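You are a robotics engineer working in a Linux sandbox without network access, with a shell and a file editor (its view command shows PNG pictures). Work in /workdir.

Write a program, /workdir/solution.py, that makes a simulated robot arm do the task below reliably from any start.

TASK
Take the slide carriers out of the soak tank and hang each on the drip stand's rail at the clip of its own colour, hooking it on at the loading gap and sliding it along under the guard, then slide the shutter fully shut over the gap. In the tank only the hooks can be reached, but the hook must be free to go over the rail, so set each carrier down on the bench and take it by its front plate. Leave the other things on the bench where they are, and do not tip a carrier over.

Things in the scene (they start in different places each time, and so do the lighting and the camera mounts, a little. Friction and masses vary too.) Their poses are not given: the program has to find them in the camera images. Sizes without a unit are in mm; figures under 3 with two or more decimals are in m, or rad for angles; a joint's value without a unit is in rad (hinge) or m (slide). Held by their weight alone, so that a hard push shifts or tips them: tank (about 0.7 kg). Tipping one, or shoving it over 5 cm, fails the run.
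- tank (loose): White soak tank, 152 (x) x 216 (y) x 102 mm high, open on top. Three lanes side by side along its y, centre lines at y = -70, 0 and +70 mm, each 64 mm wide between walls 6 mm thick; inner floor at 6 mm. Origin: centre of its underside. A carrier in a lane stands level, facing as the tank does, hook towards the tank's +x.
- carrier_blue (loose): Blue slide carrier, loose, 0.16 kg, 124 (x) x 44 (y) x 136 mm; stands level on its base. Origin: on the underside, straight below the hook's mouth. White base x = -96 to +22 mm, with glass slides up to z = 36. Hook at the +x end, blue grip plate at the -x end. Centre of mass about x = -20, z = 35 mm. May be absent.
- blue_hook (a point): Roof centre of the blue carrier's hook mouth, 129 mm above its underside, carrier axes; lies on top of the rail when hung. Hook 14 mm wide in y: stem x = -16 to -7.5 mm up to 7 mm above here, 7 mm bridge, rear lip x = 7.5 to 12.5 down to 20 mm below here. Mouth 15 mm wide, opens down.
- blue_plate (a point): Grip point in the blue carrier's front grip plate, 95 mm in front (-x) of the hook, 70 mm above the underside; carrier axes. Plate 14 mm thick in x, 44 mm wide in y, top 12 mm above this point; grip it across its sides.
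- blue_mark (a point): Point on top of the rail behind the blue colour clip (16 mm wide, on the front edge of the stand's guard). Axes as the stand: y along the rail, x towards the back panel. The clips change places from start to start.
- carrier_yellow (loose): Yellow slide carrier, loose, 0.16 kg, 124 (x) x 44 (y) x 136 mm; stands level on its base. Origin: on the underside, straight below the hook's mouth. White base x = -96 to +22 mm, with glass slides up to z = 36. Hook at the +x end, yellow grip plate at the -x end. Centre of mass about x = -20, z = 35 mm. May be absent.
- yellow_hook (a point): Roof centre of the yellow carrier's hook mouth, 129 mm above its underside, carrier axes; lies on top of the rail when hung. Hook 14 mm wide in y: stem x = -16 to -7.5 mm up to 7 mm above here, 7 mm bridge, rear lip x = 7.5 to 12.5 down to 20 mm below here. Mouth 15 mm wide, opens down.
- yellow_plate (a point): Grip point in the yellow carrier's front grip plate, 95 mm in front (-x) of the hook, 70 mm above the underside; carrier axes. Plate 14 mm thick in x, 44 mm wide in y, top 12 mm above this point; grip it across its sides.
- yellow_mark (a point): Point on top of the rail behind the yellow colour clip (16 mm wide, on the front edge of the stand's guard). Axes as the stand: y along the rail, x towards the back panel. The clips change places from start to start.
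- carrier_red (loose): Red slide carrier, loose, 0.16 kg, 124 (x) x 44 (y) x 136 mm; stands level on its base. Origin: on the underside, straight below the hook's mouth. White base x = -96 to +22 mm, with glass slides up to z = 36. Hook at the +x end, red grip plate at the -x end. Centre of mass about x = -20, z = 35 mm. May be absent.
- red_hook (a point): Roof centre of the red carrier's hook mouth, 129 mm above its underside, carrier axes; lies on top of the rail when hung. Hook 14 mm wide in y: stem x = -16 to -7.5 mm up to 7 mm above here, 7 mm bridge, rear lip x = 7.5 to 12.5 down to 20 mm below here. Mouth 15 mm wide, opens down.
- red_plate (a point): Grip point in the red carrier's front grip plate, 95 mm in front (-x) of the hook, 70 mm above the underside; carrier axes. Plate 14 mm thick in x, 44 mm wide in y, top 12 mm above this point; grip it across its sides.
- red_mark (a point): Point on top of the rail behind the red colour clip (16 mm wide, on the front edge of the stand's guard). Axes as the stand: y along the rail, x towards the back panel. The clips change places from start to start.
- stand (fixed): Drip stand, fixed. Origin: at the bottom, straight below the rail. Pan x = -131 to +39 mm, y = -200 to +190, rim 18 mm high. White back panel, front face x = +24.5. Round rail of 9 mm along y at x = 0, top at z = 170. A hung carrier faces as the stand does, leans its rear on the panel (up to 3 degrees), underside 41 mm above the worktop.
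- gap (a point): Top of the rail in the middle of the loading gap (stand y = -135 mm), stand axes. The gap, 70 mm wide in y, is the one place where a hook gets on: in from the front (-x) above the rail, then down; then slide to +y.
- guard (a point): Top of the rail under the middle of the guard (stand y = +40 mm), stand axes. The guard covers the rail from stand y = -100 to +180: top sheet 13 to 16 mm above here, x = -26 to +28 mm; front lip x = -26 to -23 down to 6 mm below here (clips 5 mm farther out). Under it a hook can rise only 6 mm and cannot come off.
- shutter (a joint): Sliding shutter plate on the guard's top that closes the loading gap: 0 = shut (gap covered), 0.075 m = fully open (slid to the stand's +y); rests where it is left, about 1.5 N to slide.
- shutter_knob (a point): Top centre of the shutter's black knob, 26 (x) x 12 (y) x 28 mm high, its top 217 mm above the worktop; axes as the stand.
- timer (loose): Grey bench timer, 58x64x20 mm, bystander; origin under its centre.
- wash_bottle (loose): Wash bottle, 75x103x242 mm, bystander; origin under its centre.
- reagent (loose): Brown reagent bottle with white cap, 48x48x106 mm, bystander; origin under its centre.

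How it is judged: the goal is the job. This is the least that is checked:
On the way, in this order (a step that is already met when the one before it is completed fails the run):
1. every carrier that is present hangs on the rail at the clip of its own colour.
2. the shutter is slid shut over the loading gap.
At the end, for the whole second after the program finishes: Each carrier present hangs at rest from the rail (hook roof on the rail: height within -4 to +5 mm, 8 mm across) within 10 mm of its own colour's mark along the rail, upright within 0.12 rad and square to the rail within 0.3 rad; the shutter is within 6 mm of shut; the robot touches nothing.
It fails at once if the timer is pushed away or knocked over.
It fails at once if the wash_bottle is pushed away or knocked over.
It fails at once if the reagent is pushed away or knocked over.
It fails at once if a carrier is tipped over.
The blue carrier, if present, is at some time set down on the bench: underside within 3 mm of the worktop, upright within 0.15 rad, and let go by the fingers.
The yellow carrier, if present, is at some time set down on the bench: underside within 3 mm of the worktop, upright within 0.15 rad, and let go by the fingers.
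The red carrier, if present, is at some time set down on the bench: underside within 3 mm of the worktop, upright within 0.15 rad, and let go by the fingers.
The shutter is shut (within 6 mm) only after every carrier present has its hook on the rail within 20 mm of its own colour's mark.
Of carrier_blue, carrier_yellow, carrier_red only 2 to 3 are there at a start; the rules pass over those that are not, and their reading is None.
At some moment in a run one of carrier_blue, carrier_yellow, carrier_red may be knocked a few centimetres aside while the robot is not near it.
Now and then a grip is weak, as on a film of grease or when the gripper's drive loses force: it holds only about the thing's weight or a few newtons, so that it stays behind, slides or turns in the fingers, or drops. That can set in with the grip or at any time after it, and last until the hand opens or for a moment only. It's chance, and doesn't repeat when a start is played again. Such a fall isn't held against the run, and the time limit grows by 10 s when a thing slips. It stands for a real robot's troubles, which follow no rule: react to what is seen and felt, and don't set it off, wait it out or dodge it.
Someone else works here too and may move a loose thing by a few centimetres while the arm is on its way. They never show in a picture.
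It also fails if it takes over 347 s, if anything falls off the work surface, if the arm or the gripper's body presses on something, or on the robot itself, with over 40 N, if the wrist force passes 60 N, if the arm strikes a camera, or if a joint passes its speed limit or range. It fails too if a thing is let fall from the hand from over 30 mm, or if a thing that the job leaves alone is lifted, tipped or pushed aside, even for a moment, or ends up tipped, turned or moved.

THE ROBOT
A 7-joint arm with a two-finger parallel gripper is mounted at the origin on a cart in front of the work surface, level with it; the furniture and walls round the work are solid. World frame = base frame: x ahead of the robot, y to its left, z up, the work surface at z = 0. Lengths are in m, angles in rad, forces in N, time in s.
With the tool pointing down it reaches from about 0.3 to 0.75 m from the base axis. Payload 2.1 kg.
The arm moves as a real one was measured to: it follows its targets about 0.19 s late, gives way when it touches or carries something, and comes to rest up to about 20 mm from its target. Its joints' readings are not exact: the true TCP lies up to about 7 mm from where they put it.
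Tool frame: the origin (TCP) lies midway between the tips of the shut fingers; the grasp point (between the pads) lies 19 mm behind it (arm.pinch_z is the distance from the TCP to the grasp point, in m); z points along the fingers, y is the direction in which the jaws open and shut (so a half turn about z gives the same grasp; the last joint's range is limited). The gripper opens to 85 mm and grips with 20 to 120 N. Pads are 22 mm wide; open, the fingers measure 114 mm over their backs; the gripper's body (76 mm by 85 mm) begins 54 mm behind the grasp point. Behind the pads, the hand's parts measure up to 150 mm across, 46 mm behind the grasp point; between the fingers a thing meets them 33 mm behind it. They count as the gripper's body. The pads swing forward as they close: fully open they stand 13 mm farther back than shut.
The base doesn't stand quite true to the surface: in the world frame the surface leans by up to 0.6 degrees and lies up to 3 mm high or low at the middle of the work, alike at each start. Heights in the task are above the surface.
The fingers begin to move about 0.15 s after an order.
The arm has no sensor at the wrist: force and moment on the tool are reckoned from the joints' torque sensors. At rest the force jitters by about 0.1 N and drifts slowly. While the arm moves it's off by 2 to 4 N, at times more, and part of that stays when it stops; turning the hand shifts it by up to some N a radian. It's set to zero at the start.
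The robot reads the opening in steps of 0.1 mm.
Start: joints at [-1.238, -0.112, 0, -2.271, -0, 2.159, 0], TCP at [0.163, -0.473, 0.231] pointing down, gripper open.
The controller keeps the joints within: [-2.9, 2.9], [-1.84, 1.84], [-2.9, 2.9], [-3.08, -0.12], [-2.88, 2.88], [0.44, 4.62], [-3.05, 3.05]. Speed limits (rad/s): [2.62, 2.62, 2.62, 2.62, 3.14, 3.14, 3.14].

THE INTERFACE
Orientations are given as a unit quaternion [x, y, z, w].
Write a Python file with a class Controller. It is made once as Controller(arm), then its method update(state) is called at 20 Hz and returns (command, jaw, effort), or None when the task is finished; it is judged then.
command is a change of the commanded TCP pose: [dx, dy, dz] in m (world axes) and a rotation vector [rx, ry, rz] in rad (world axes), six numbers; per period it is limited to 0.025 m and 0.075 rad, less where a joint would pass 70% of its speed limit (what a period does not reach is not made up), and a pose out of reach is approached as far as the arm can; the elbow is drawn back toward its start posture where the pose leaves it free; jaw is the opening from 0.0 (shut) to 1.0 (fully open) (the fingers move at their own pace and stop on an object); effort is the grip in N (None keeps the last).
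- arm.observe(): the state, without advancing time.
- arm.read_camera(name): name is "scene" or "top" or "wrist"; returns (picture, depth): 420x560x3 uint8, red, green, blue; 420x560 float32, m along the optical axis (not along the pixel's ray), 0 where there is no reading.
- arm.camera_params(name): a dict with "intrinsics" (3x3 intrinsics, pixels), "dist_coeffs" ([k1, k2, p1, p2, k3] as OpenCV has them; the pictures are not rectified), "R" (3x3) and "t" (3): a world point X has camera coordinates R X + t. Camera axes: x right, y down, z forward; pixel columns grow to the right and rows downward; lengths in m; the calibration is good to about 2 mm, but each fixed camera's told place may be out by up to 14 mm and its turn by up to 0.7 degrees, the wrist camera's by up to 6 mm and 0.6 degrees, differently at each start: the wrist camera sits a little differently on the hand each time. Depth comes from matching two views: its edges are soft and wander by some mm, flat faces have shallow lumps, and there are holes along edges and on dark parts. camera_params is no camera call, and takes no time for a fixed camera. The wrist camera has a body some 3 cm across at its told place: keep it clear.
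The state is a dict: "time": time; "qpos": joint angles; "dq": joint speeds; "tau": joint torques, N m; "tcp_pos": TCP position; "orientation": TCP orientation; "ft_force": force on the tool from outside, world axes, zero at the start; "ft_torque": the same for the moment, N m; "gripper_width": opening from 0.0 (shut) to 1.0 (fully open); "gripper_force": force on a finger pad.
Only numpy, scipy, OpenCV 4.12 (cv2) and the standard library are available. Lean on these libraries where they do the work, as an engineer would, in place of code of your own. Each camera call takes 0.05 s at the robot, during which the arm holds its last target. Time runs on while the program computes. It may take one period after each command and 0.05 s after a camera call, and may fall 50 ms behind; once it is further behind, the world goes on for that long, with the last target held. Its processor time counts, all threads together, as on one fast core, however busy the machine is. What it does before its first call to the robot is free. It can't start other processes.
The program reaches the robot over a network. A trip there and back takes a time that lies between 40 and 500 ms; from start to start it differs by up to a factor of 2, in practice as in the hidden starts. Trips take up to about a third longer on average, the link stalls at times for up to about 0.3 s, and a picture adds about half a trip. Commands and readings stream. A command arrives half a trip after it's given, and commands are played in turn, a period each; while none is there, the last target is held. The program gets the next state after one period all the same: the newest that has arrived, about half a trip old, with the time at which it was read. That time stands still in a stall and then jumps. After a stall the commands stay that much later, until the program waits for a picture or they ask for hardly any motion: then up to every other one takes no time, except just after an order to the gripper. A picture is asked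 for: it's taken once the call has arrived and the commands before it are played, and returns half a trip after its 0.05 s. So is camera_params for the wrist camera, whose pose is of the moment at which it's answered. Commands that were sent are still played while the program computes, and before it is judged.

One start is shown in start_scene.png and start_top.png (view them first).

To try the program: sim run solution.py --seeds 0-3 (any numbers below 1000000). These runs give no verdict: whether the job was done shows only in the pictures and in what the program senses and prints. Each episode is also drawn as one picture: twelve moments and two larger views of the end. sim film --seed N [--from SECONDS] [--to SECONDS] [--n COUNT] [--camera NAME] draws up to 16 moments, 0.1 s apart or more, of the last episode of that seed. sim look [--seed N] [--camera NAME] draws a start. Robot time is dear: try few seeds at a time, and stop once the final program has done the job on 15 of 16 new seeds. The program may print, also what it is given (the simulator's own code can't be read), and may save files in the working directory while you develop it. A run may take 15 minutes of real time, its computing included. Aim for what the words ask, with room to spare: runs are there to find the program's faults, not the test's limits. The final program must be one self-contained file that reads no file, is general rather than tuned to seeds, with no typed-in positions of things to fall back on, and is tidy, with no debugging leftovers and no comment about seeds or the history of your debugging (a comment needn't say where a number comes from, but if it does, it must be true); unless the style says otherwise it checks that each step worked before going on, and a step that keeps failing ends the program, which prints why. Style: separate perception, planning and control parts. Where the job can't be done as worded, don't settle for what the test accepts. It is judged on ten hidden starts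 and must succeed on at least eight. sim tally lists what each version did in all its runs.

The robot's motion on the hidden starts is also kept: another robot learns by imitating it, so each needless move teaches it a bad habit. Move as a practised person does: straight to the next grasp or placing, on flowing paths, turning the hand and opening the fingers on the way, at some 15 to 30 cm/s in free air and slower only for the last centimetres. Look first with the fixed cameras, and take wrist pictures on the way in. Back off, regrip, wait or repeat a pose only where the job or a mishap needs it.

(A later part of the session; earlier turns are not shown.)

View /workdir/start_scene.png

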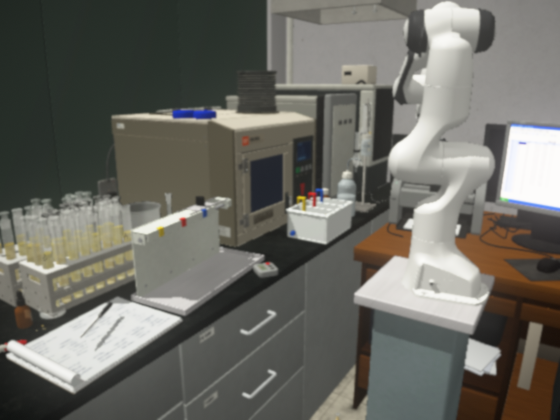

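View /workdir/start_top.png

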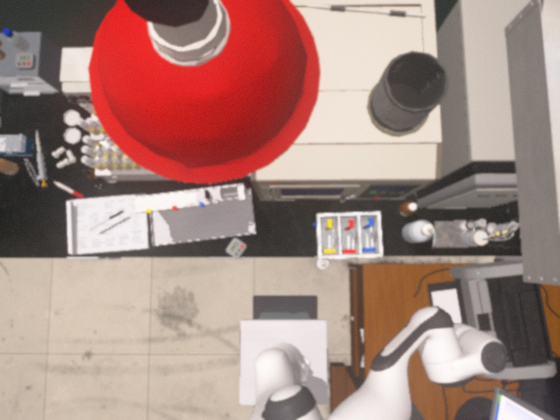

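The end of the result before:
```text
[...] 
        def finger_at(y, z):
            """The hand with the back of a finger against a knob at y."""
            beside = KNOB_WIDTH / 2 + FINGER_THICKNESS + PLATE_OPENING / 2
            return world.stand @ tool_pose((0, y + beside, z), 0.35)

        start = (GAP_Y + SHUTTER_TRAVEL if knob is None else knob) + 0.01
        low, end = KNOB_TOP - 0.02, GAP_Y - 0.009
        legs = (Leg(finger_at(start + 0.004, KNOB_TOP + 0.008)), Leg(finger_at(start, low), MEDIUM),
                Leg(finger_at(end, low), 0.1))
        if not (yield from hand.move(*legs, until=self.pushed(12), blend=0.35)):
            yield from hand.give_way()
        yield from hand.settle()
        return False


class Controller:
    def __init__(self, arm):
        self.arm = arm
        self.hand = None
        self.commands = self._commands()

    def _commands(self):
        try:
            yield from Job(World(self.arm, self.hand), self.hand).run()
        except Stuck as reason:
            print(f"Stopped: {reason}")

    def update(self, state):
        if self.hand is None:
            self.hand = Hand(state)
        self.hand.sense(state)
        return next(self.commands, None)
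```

```bash
cd /workdir; sim run solution.py --seeds 20-23; cat > dev/ends.py <<'E'
import sys,glob,os,cv2,numpy as np
ims=[]
for s in sys.argv[1:]:
    f=max(glob.glob('/workdir/pics/film_*_%s.png'%s),key=os.path.getmtime);I=cv2.imread(f)[675:]
    J=np.hstack([I[:330,:600],cv2.resize(I[150:315,690:1140],(900,330))]);cv2.putText(J,s,(200,25),0,.8,(255,0,255),2);ims.append(J)
cv2.imwrite('/workdir/pics/ends.png',np.vstack(ims))
E
python3 dev/ends.py 20 21 22 23
```

View /workdir/pics/ends.png

```text
seed 20: ran (43.25 s, 0.49 s of it while the program computed)
  peaks (forces smoothed over 0.04 s; joint_speed as a share of its limit): {'wrist_N': 8.66, 'joint_speed': 0.26}
  printed:
    41.8 s, done; mm from the clips: yellow 4, red 3; from shut: 3
seed 21: ran (46.11 s, 0.5 s of it while the program computed)
  peaks (forces smoothed over 0.04 s; joint_speed as a share of its limit): {'wrist_N': 10.5, 'joint_speed': 0.28}; upsets: ['carrier_yellow knocked at 41.8 s']
  printed:
    5.3 s, yellow: slipped out of the fingers
    44.7 s, done; mm from the clips: yellow 1, red 1; from shut: 0
seed 22: ran (44.71 s, 0.53 s of it while the program computed)
  peaks (forces smoothed over 0.04 s; joint_speed as a share of its limit): {'wrist_N': 10.22, 'joint_speed': 0.28}
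  printed:
    43.3 s, done; mm from the clips: yellow 2, red 3; from shut: 1
seed 23: ran (46.54 s, 0.47 s of it while the program computed)
  peaks (forces smoothed over 0.04 s; joint_speed as a share of its limit): {'wrist_N': 11.98, 'joint_speed': 0.24}; upsets: ['carrier_red knocked at 34.9 s']
  printed:
    35.6 s, red: isn't at its clip
    45.1 s, done; mm from the clips: blue 4, red 2; from shut: 0
seed 20 drawn, picture: /workdir/pics/film_71_20.png
seed 21 drawn, picture: /workdir/pics/film_71_21.png
seed 22 drawn, picture: /workdir/pics/film_71_22.png
seed 23 drawn, picture: /workdir/pics/film_71_23.png
4 run
```

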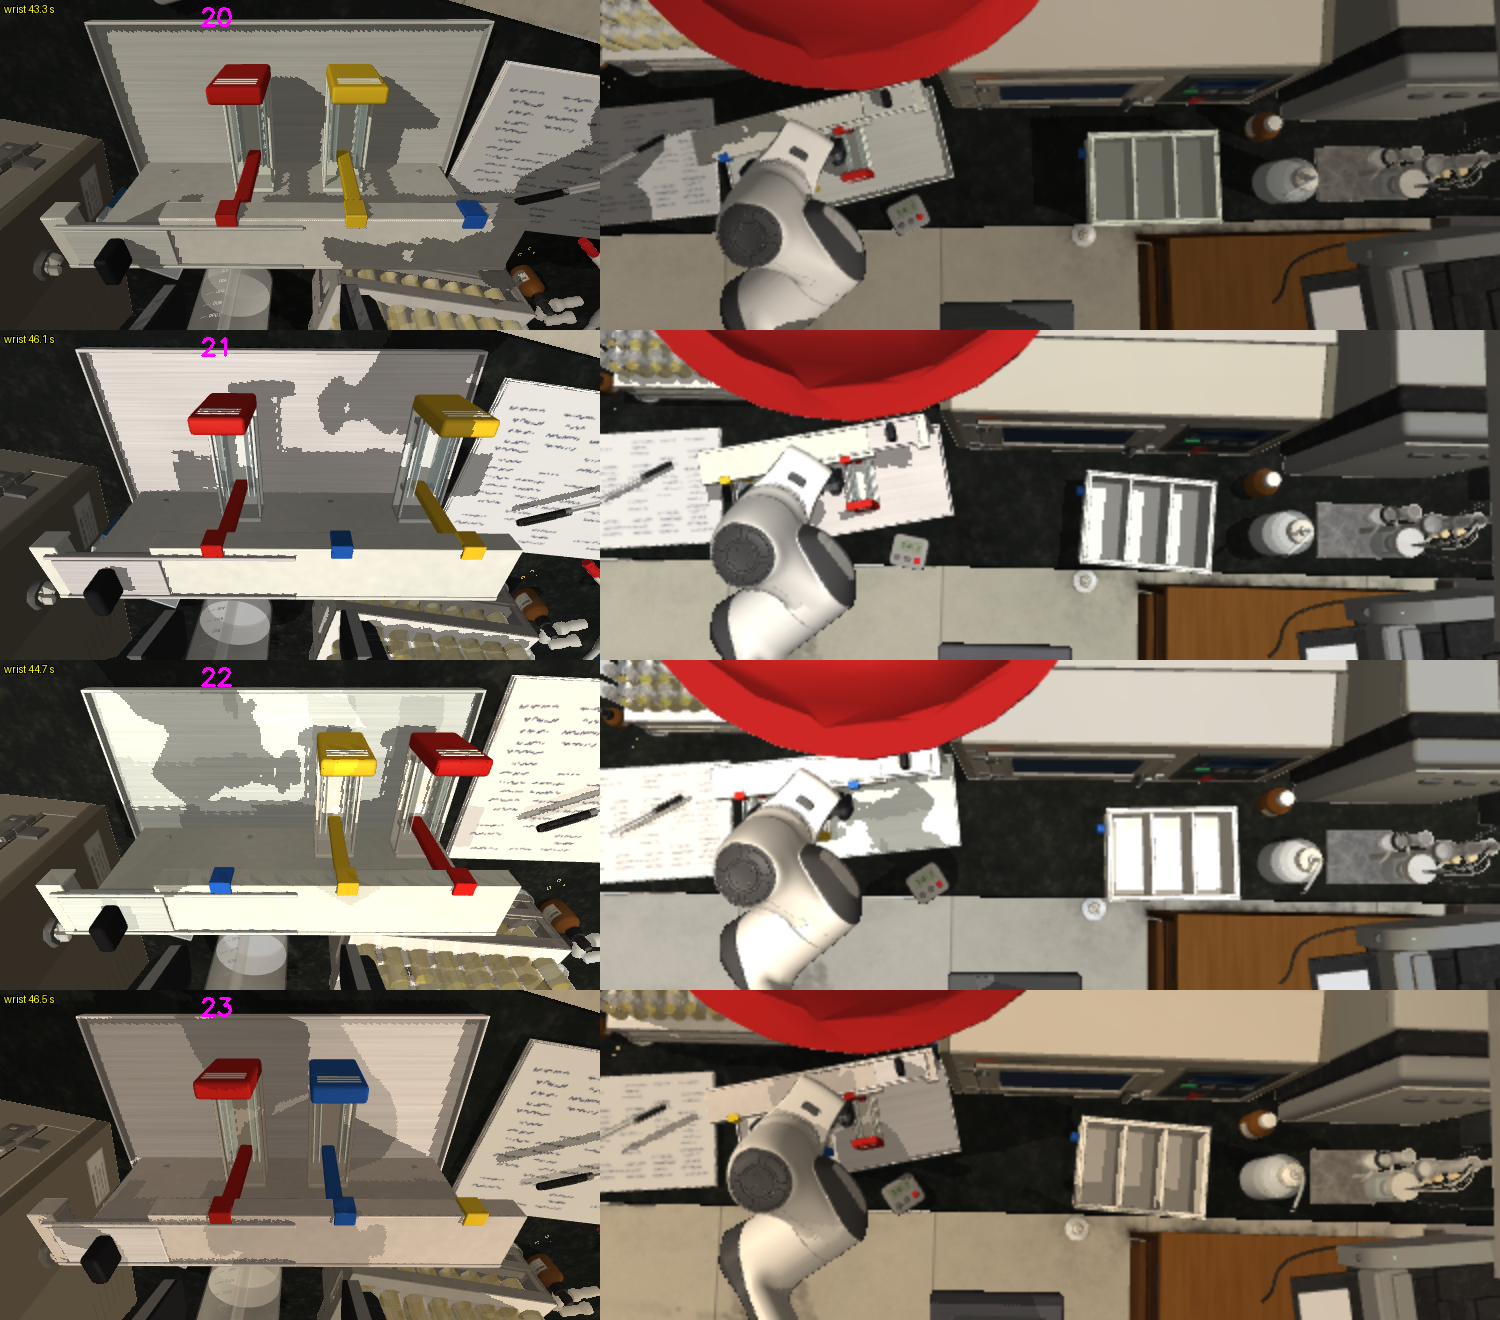

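```bash
cd /workdir; sim run solution.py --seeds 24-27 | grep -v drawn; python3 dev/ends.py 24 25 26 27
```

View /workdir/pics/ends.png

```text
seed 24: ran (73.73 s, 0.65 s of it while the program computed)
  peaks (forces smoothed over 0.04 s; joint_speed as a share of its limit): {'wrist_N': 10.81, 'joint_speed': 0.4}; upsets: ['carrier_yellow knocked at 30.8 s']
  printed:
    40.8 s, yellow: has moved along the rail
    72.3 s, done; mm from the clips: blue 0, yellow 4, red 2; from shut: 2
seed 25: ran (41.4 s, 0.4 s of it while the program computed)
  peaks (forces smoothed over 0.04 s; joint_speed as a share of its limit): {'wrist_N': 6.89, 'joint_speed': 0.25}
  printed:
    40.0 s, done; mm from the clips: blue 3, yellow 1; from shut: 0
seed 26: ran (66.61 s, 0.38 s of it while the program computed)
  peaks (forces smoothed over 0.04 s; joint_speed as a share of its limit): {'wrist_N': 9.44, 'joint_speed': 0.27}; upsets: ['carrier_blue knocked at 56.4 s']
  printed:
    5.6 s, blue: slipped out of the fingers
    65.1 s, done; mm from the clips: blue 0, yellow 2, red 1; from shut: 0
seed 27: ran (62.04 s, 0.56 s of it while the program computed)
  peaks (forces smoothed over 0.04 s; joint_speed as a share of its limit): {'wrist_N': 8.34, 'joint_speed': 0.27}
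  printed:
    60.6 s, done; mm from the clips: blue 3, yellow 2, red 3; from shut: 1
4 run
```

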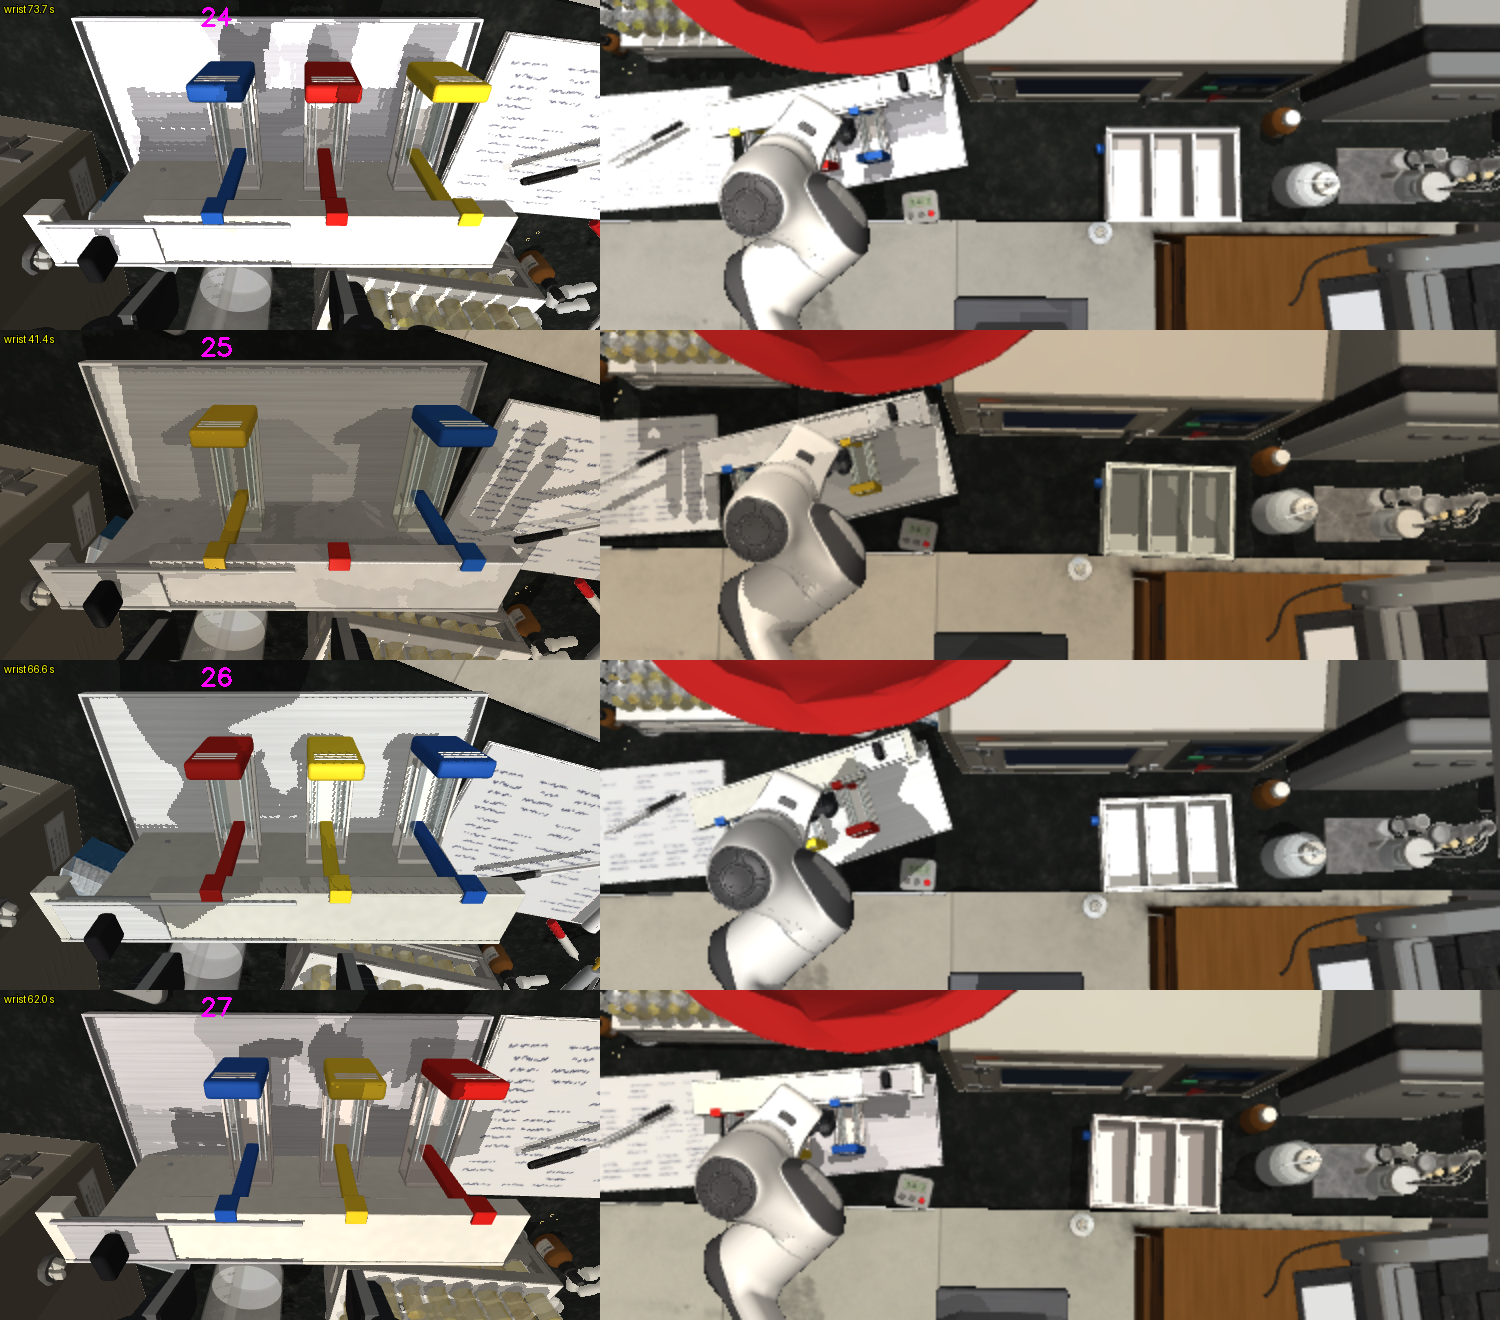

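```bash
cd /workdir; sim film --seed 26 --from 4.2 --to 9.7 --n 12 --camera wrist; sim run solution.py --seeds 28-31 | grep -v drawn; python3 dev/ends.py 28 29 30 31; cp $(ls -t pics/part_*_26.png | head -1) pics/c.png
```

View /workdir/pics/c.png

View /workdir/pics/ends.png

```text
picture: /workdir/pics/part_9_26.png
seed 28: ran (41.23 s, 0.34 s of it while the program computed)
  peaks (forces smoothed over 0.04 s; joint_speed as a share of its limit): {'wrist_N': 9.85, 'joint_speed': 0.25}; upsets: ['carrier_yellow knocked at 31.0 s']
  printed:
    39.8 s, done; mm from the clips: blue 1, yellow 1; from shut: 1
seed 29: ran (48.18 s, 0.44 s of it while the program computed)
  peaks (forces smoothed over 0.04 s; joint_speed as a share of its limit): {'wrist_N': 7.64, 'joint_speed': 0.28}; upsets: ['carrier_blue knocked at 23.6 s']
  printed:
    29.6 s, blue: has moved along the rail
    46.7 s, done; mm from the clips: blue 2, yellow 1; from shut: 2
seed 30: ran (45.63 s, 0.4 s of it while the program computed)
  peaks (forces smoothed over 0.04 s; joint_speed as a share of its limit): {'wrist_N': 6.16, 'joint_speed': 0.28}
  printed:
    44.2 s, done; mm from the clips: blue 2, yellow 0; from shut: 1
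seed 31: ran (64.27 s, 0.29 s of it while the program computed)
  peaks (forces smoothed over 0.04 s; joint_speed as a share of its limit): {'wrist_N': 9.53, 'joint_speed': 0.26}; upsets: ['carrier_red knocked at 40.6 s']
  printed:
    62.8 s, done; mm from the clips: blue 3, yellow 4, red 2; from shut: 1
4 run
```

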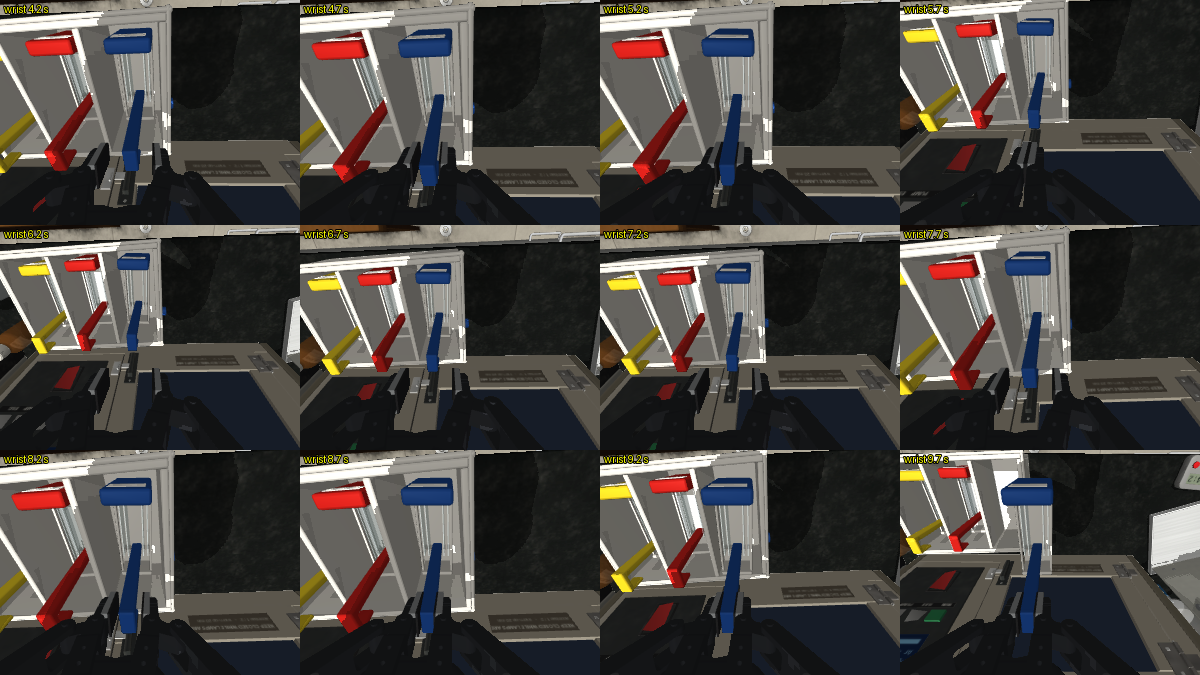

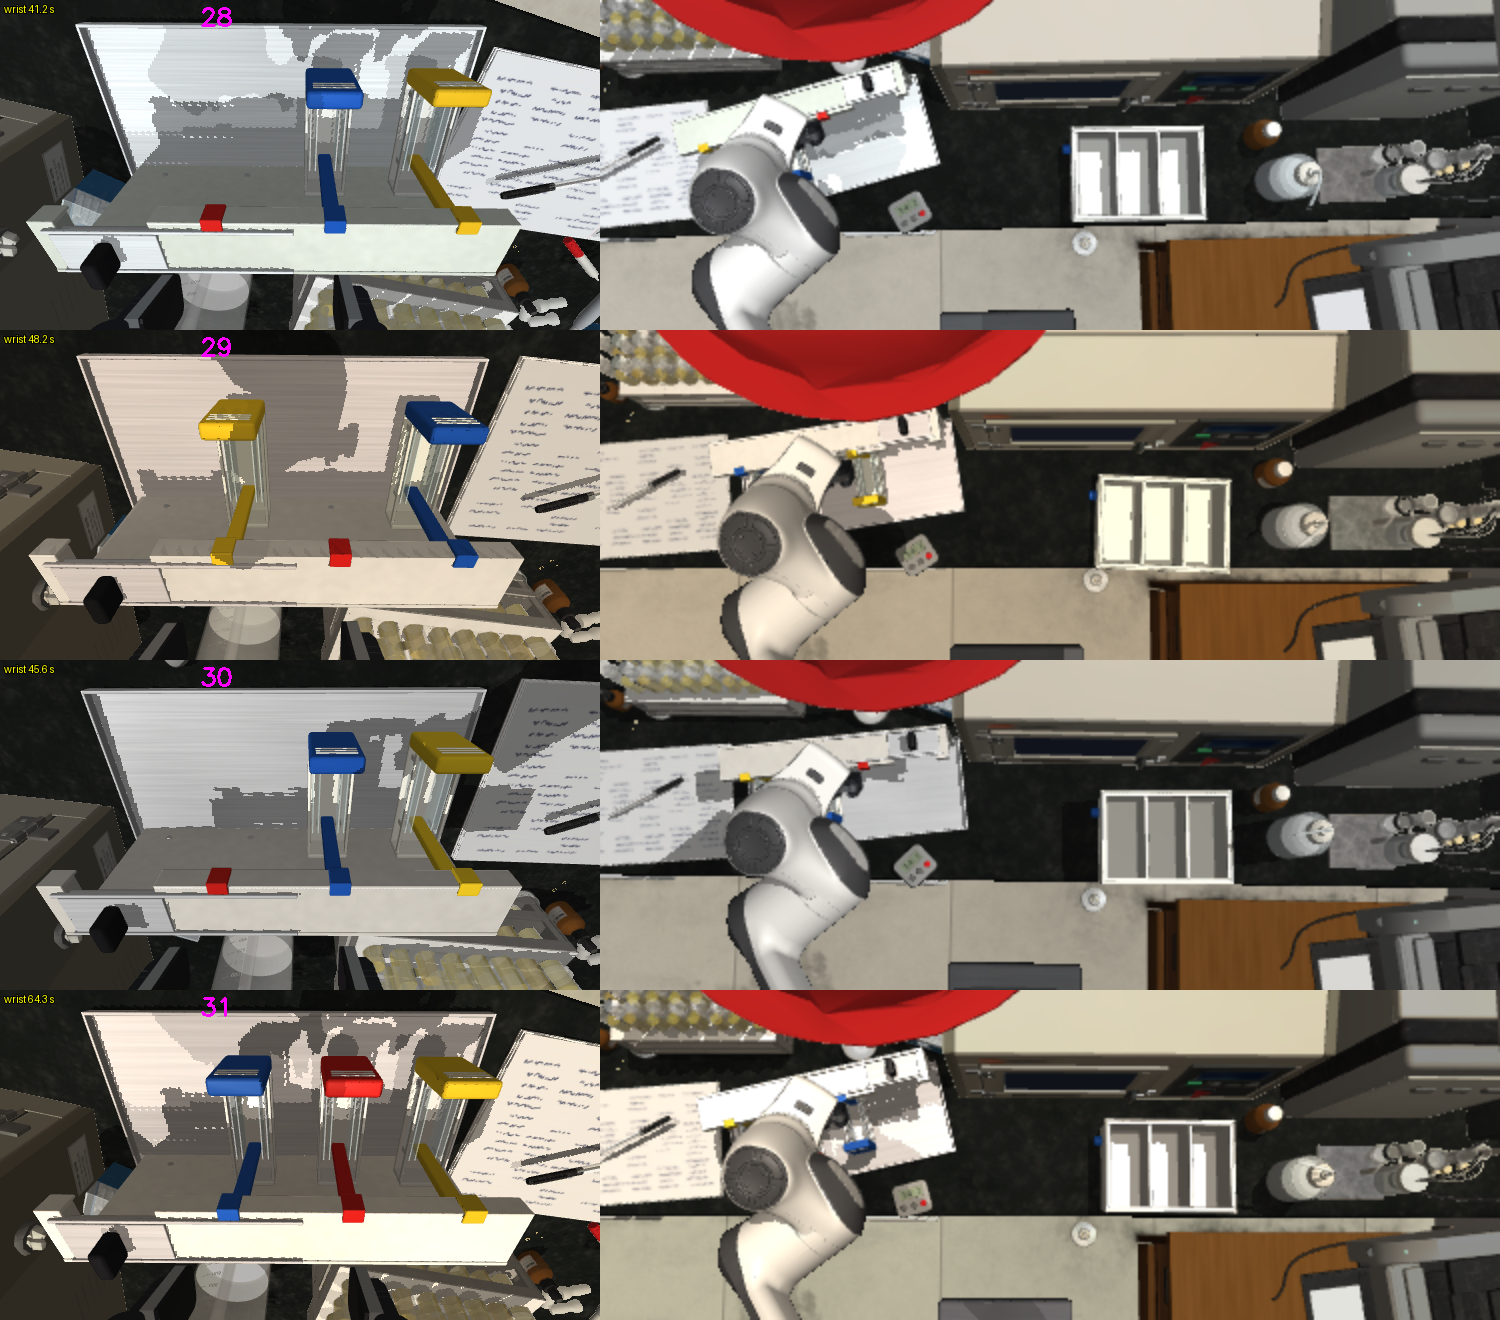

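```bash
cd /workdir; sim run solution.py --seeds 32-35 | grep -v drawn; python3 dev/ends.py 32 33 34 35; sim tally | tail -12; grep -n -i "seed\|debug\|open(\|pickle" solution.py
```

View /workdir/pics/ends.png

```text
seed 32: ran (43.63 s, 0.41 s of it while the program computed)
  peaks (forces smoothed over 0.04 s; joint_speed as a share of its limit): {'wrist_N': 9.33, 'joint_speed': 0.3}; upsets: ['carrier_red knocked at 37.8 s']
  printed:
    42.2 s, done; mm from the clips: yellow 0, red 2; from shut: 1
seed 33: ran (59.43 s, 0.42 s of it while the program computed)
  peaks (forces smoothed over 0.04 s; joint_speed as a share of its limit): {'wrist_N': 10.62, 'joint_speed': 0.25}
  printed:
    58.0 s, done; mm from the clips: blue 0, yellow 2, red 2; from shut: 1
seed 34: ran (43.89 s, 0.49 s of it while the program computed)
  peaks (forces smoothed over 0.04 s; joint_speed as a share of its limit): {'wrist_N': 9.78, 'joint_speed': 0.24}
  printed:
    42.4 s, done; mm from the clips: blue 1, yellow 0; from shut: 0
seed 35: ran (42.43 s, 0.38 s of it while the program computed)
  peaks (forces smoothed over 0.04 s; joint_speed as a share of its limit): {'wrist_N': 8.02, 'joint_speed': 0.28}
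  printed:
    41.0 s, done; mm from the clips: yellow 1, red 1; from shut: 0
4 run
version 9, dev/logged.py: 4 runs, on seeds 6-9; peak wrist force 34 N, highest fall 0 mm, largest shift of a thing to be left alone 4 mm
version 10, dev/logged.py: 6 runs, on seeds 6-7,10-13; peak wrist force 11 N, highest fall 0 mm, largest shift of a thing to be left alone 6 mm
version 11, dev/f_a.py: 1 runs, on seeds 11; peak wrist force 3 N, highest fall 92 mm, largest shift of a thing to be left alone 0 mm
version 12, dev/f_b.py: 1 runs, on seeds 12; peak wrist force 6 N, highest fall 1 mm, largest shift of a thing to be left alone 19 mm
version 13, dev/f_c.py: 1 runs, on seeds 10; peak wrist force 6 N, highest fall 0 mm, largest shift of a thing to be left alone 0 mm
version 14, dev/f_b.py: 1 runs, on seeds 12; peak wrist force 7 N, highest fall 0 mm, largest shift of a thing to be left alone 6 mm
version 15, dev/f_a.py: 1 runs, on seeds 11; peak wrist force 9 N, highest fall 0 mm, largest shift of a thing to be left alone 0 mm
version 16, dev/f_a.py: 1 runs, on seeds 11; peak wrist force 12 N, highest fall 0 mm, largest shift of a thing to be left alone 0 mm
version 17, dev/f_b.py: 1 runs, on seeds 12; peak wrist force 8 N, highest fall 0 mm, largest shift of a thing to be left alone 6 mm
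version 18, dev/survey.py: 24 runs, on seeds 100-123; peak wrist force 0 N, highest fall 0 mm, largest shift of a thing to be left alone 0 mm
version 19, dev/survey.py: 4 runs, on seeds 110-113; peak wrist force 0 N, highest fall 0 mm, largest shift of a thing to be left alone 0 mm
version 20, solution.py as it stands: 16 runs, on seeds 20-35; peak wrist force 12 N, highest fall 1 mm, largest shift of a thing to be left alone 0 mm
```

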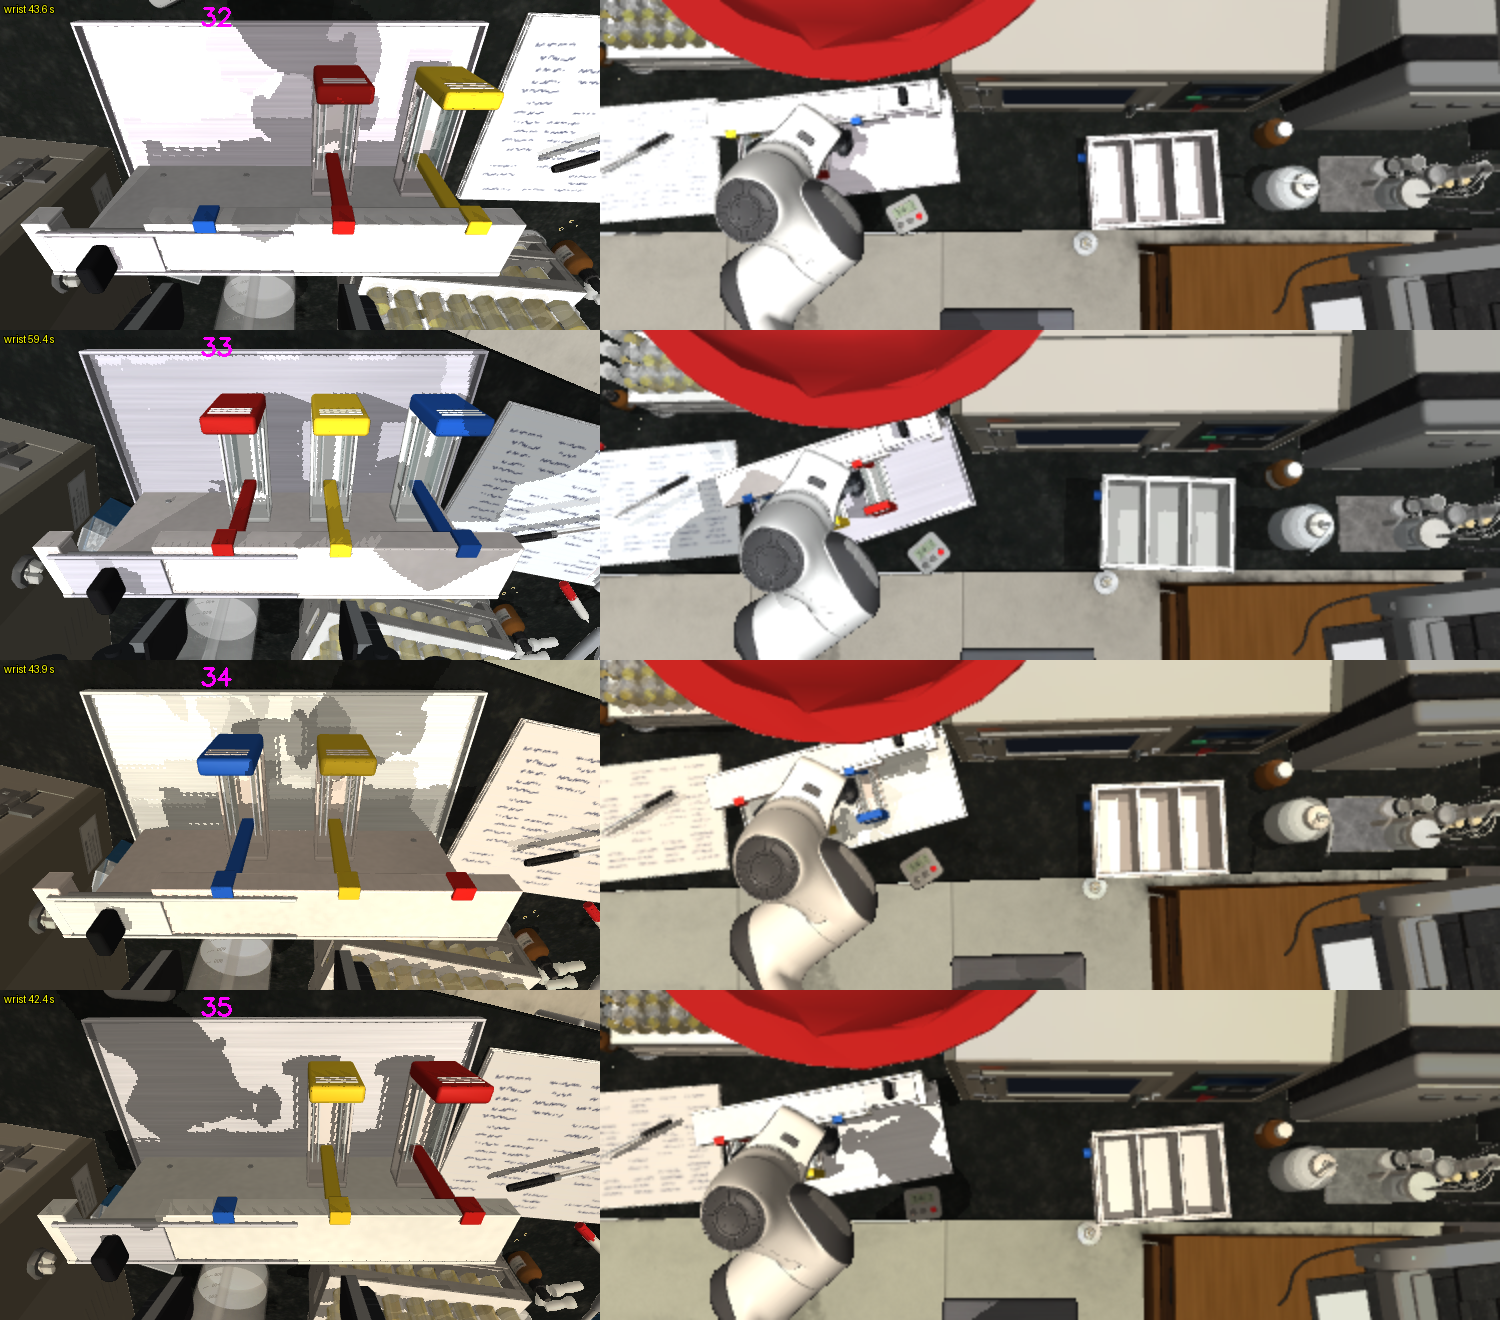

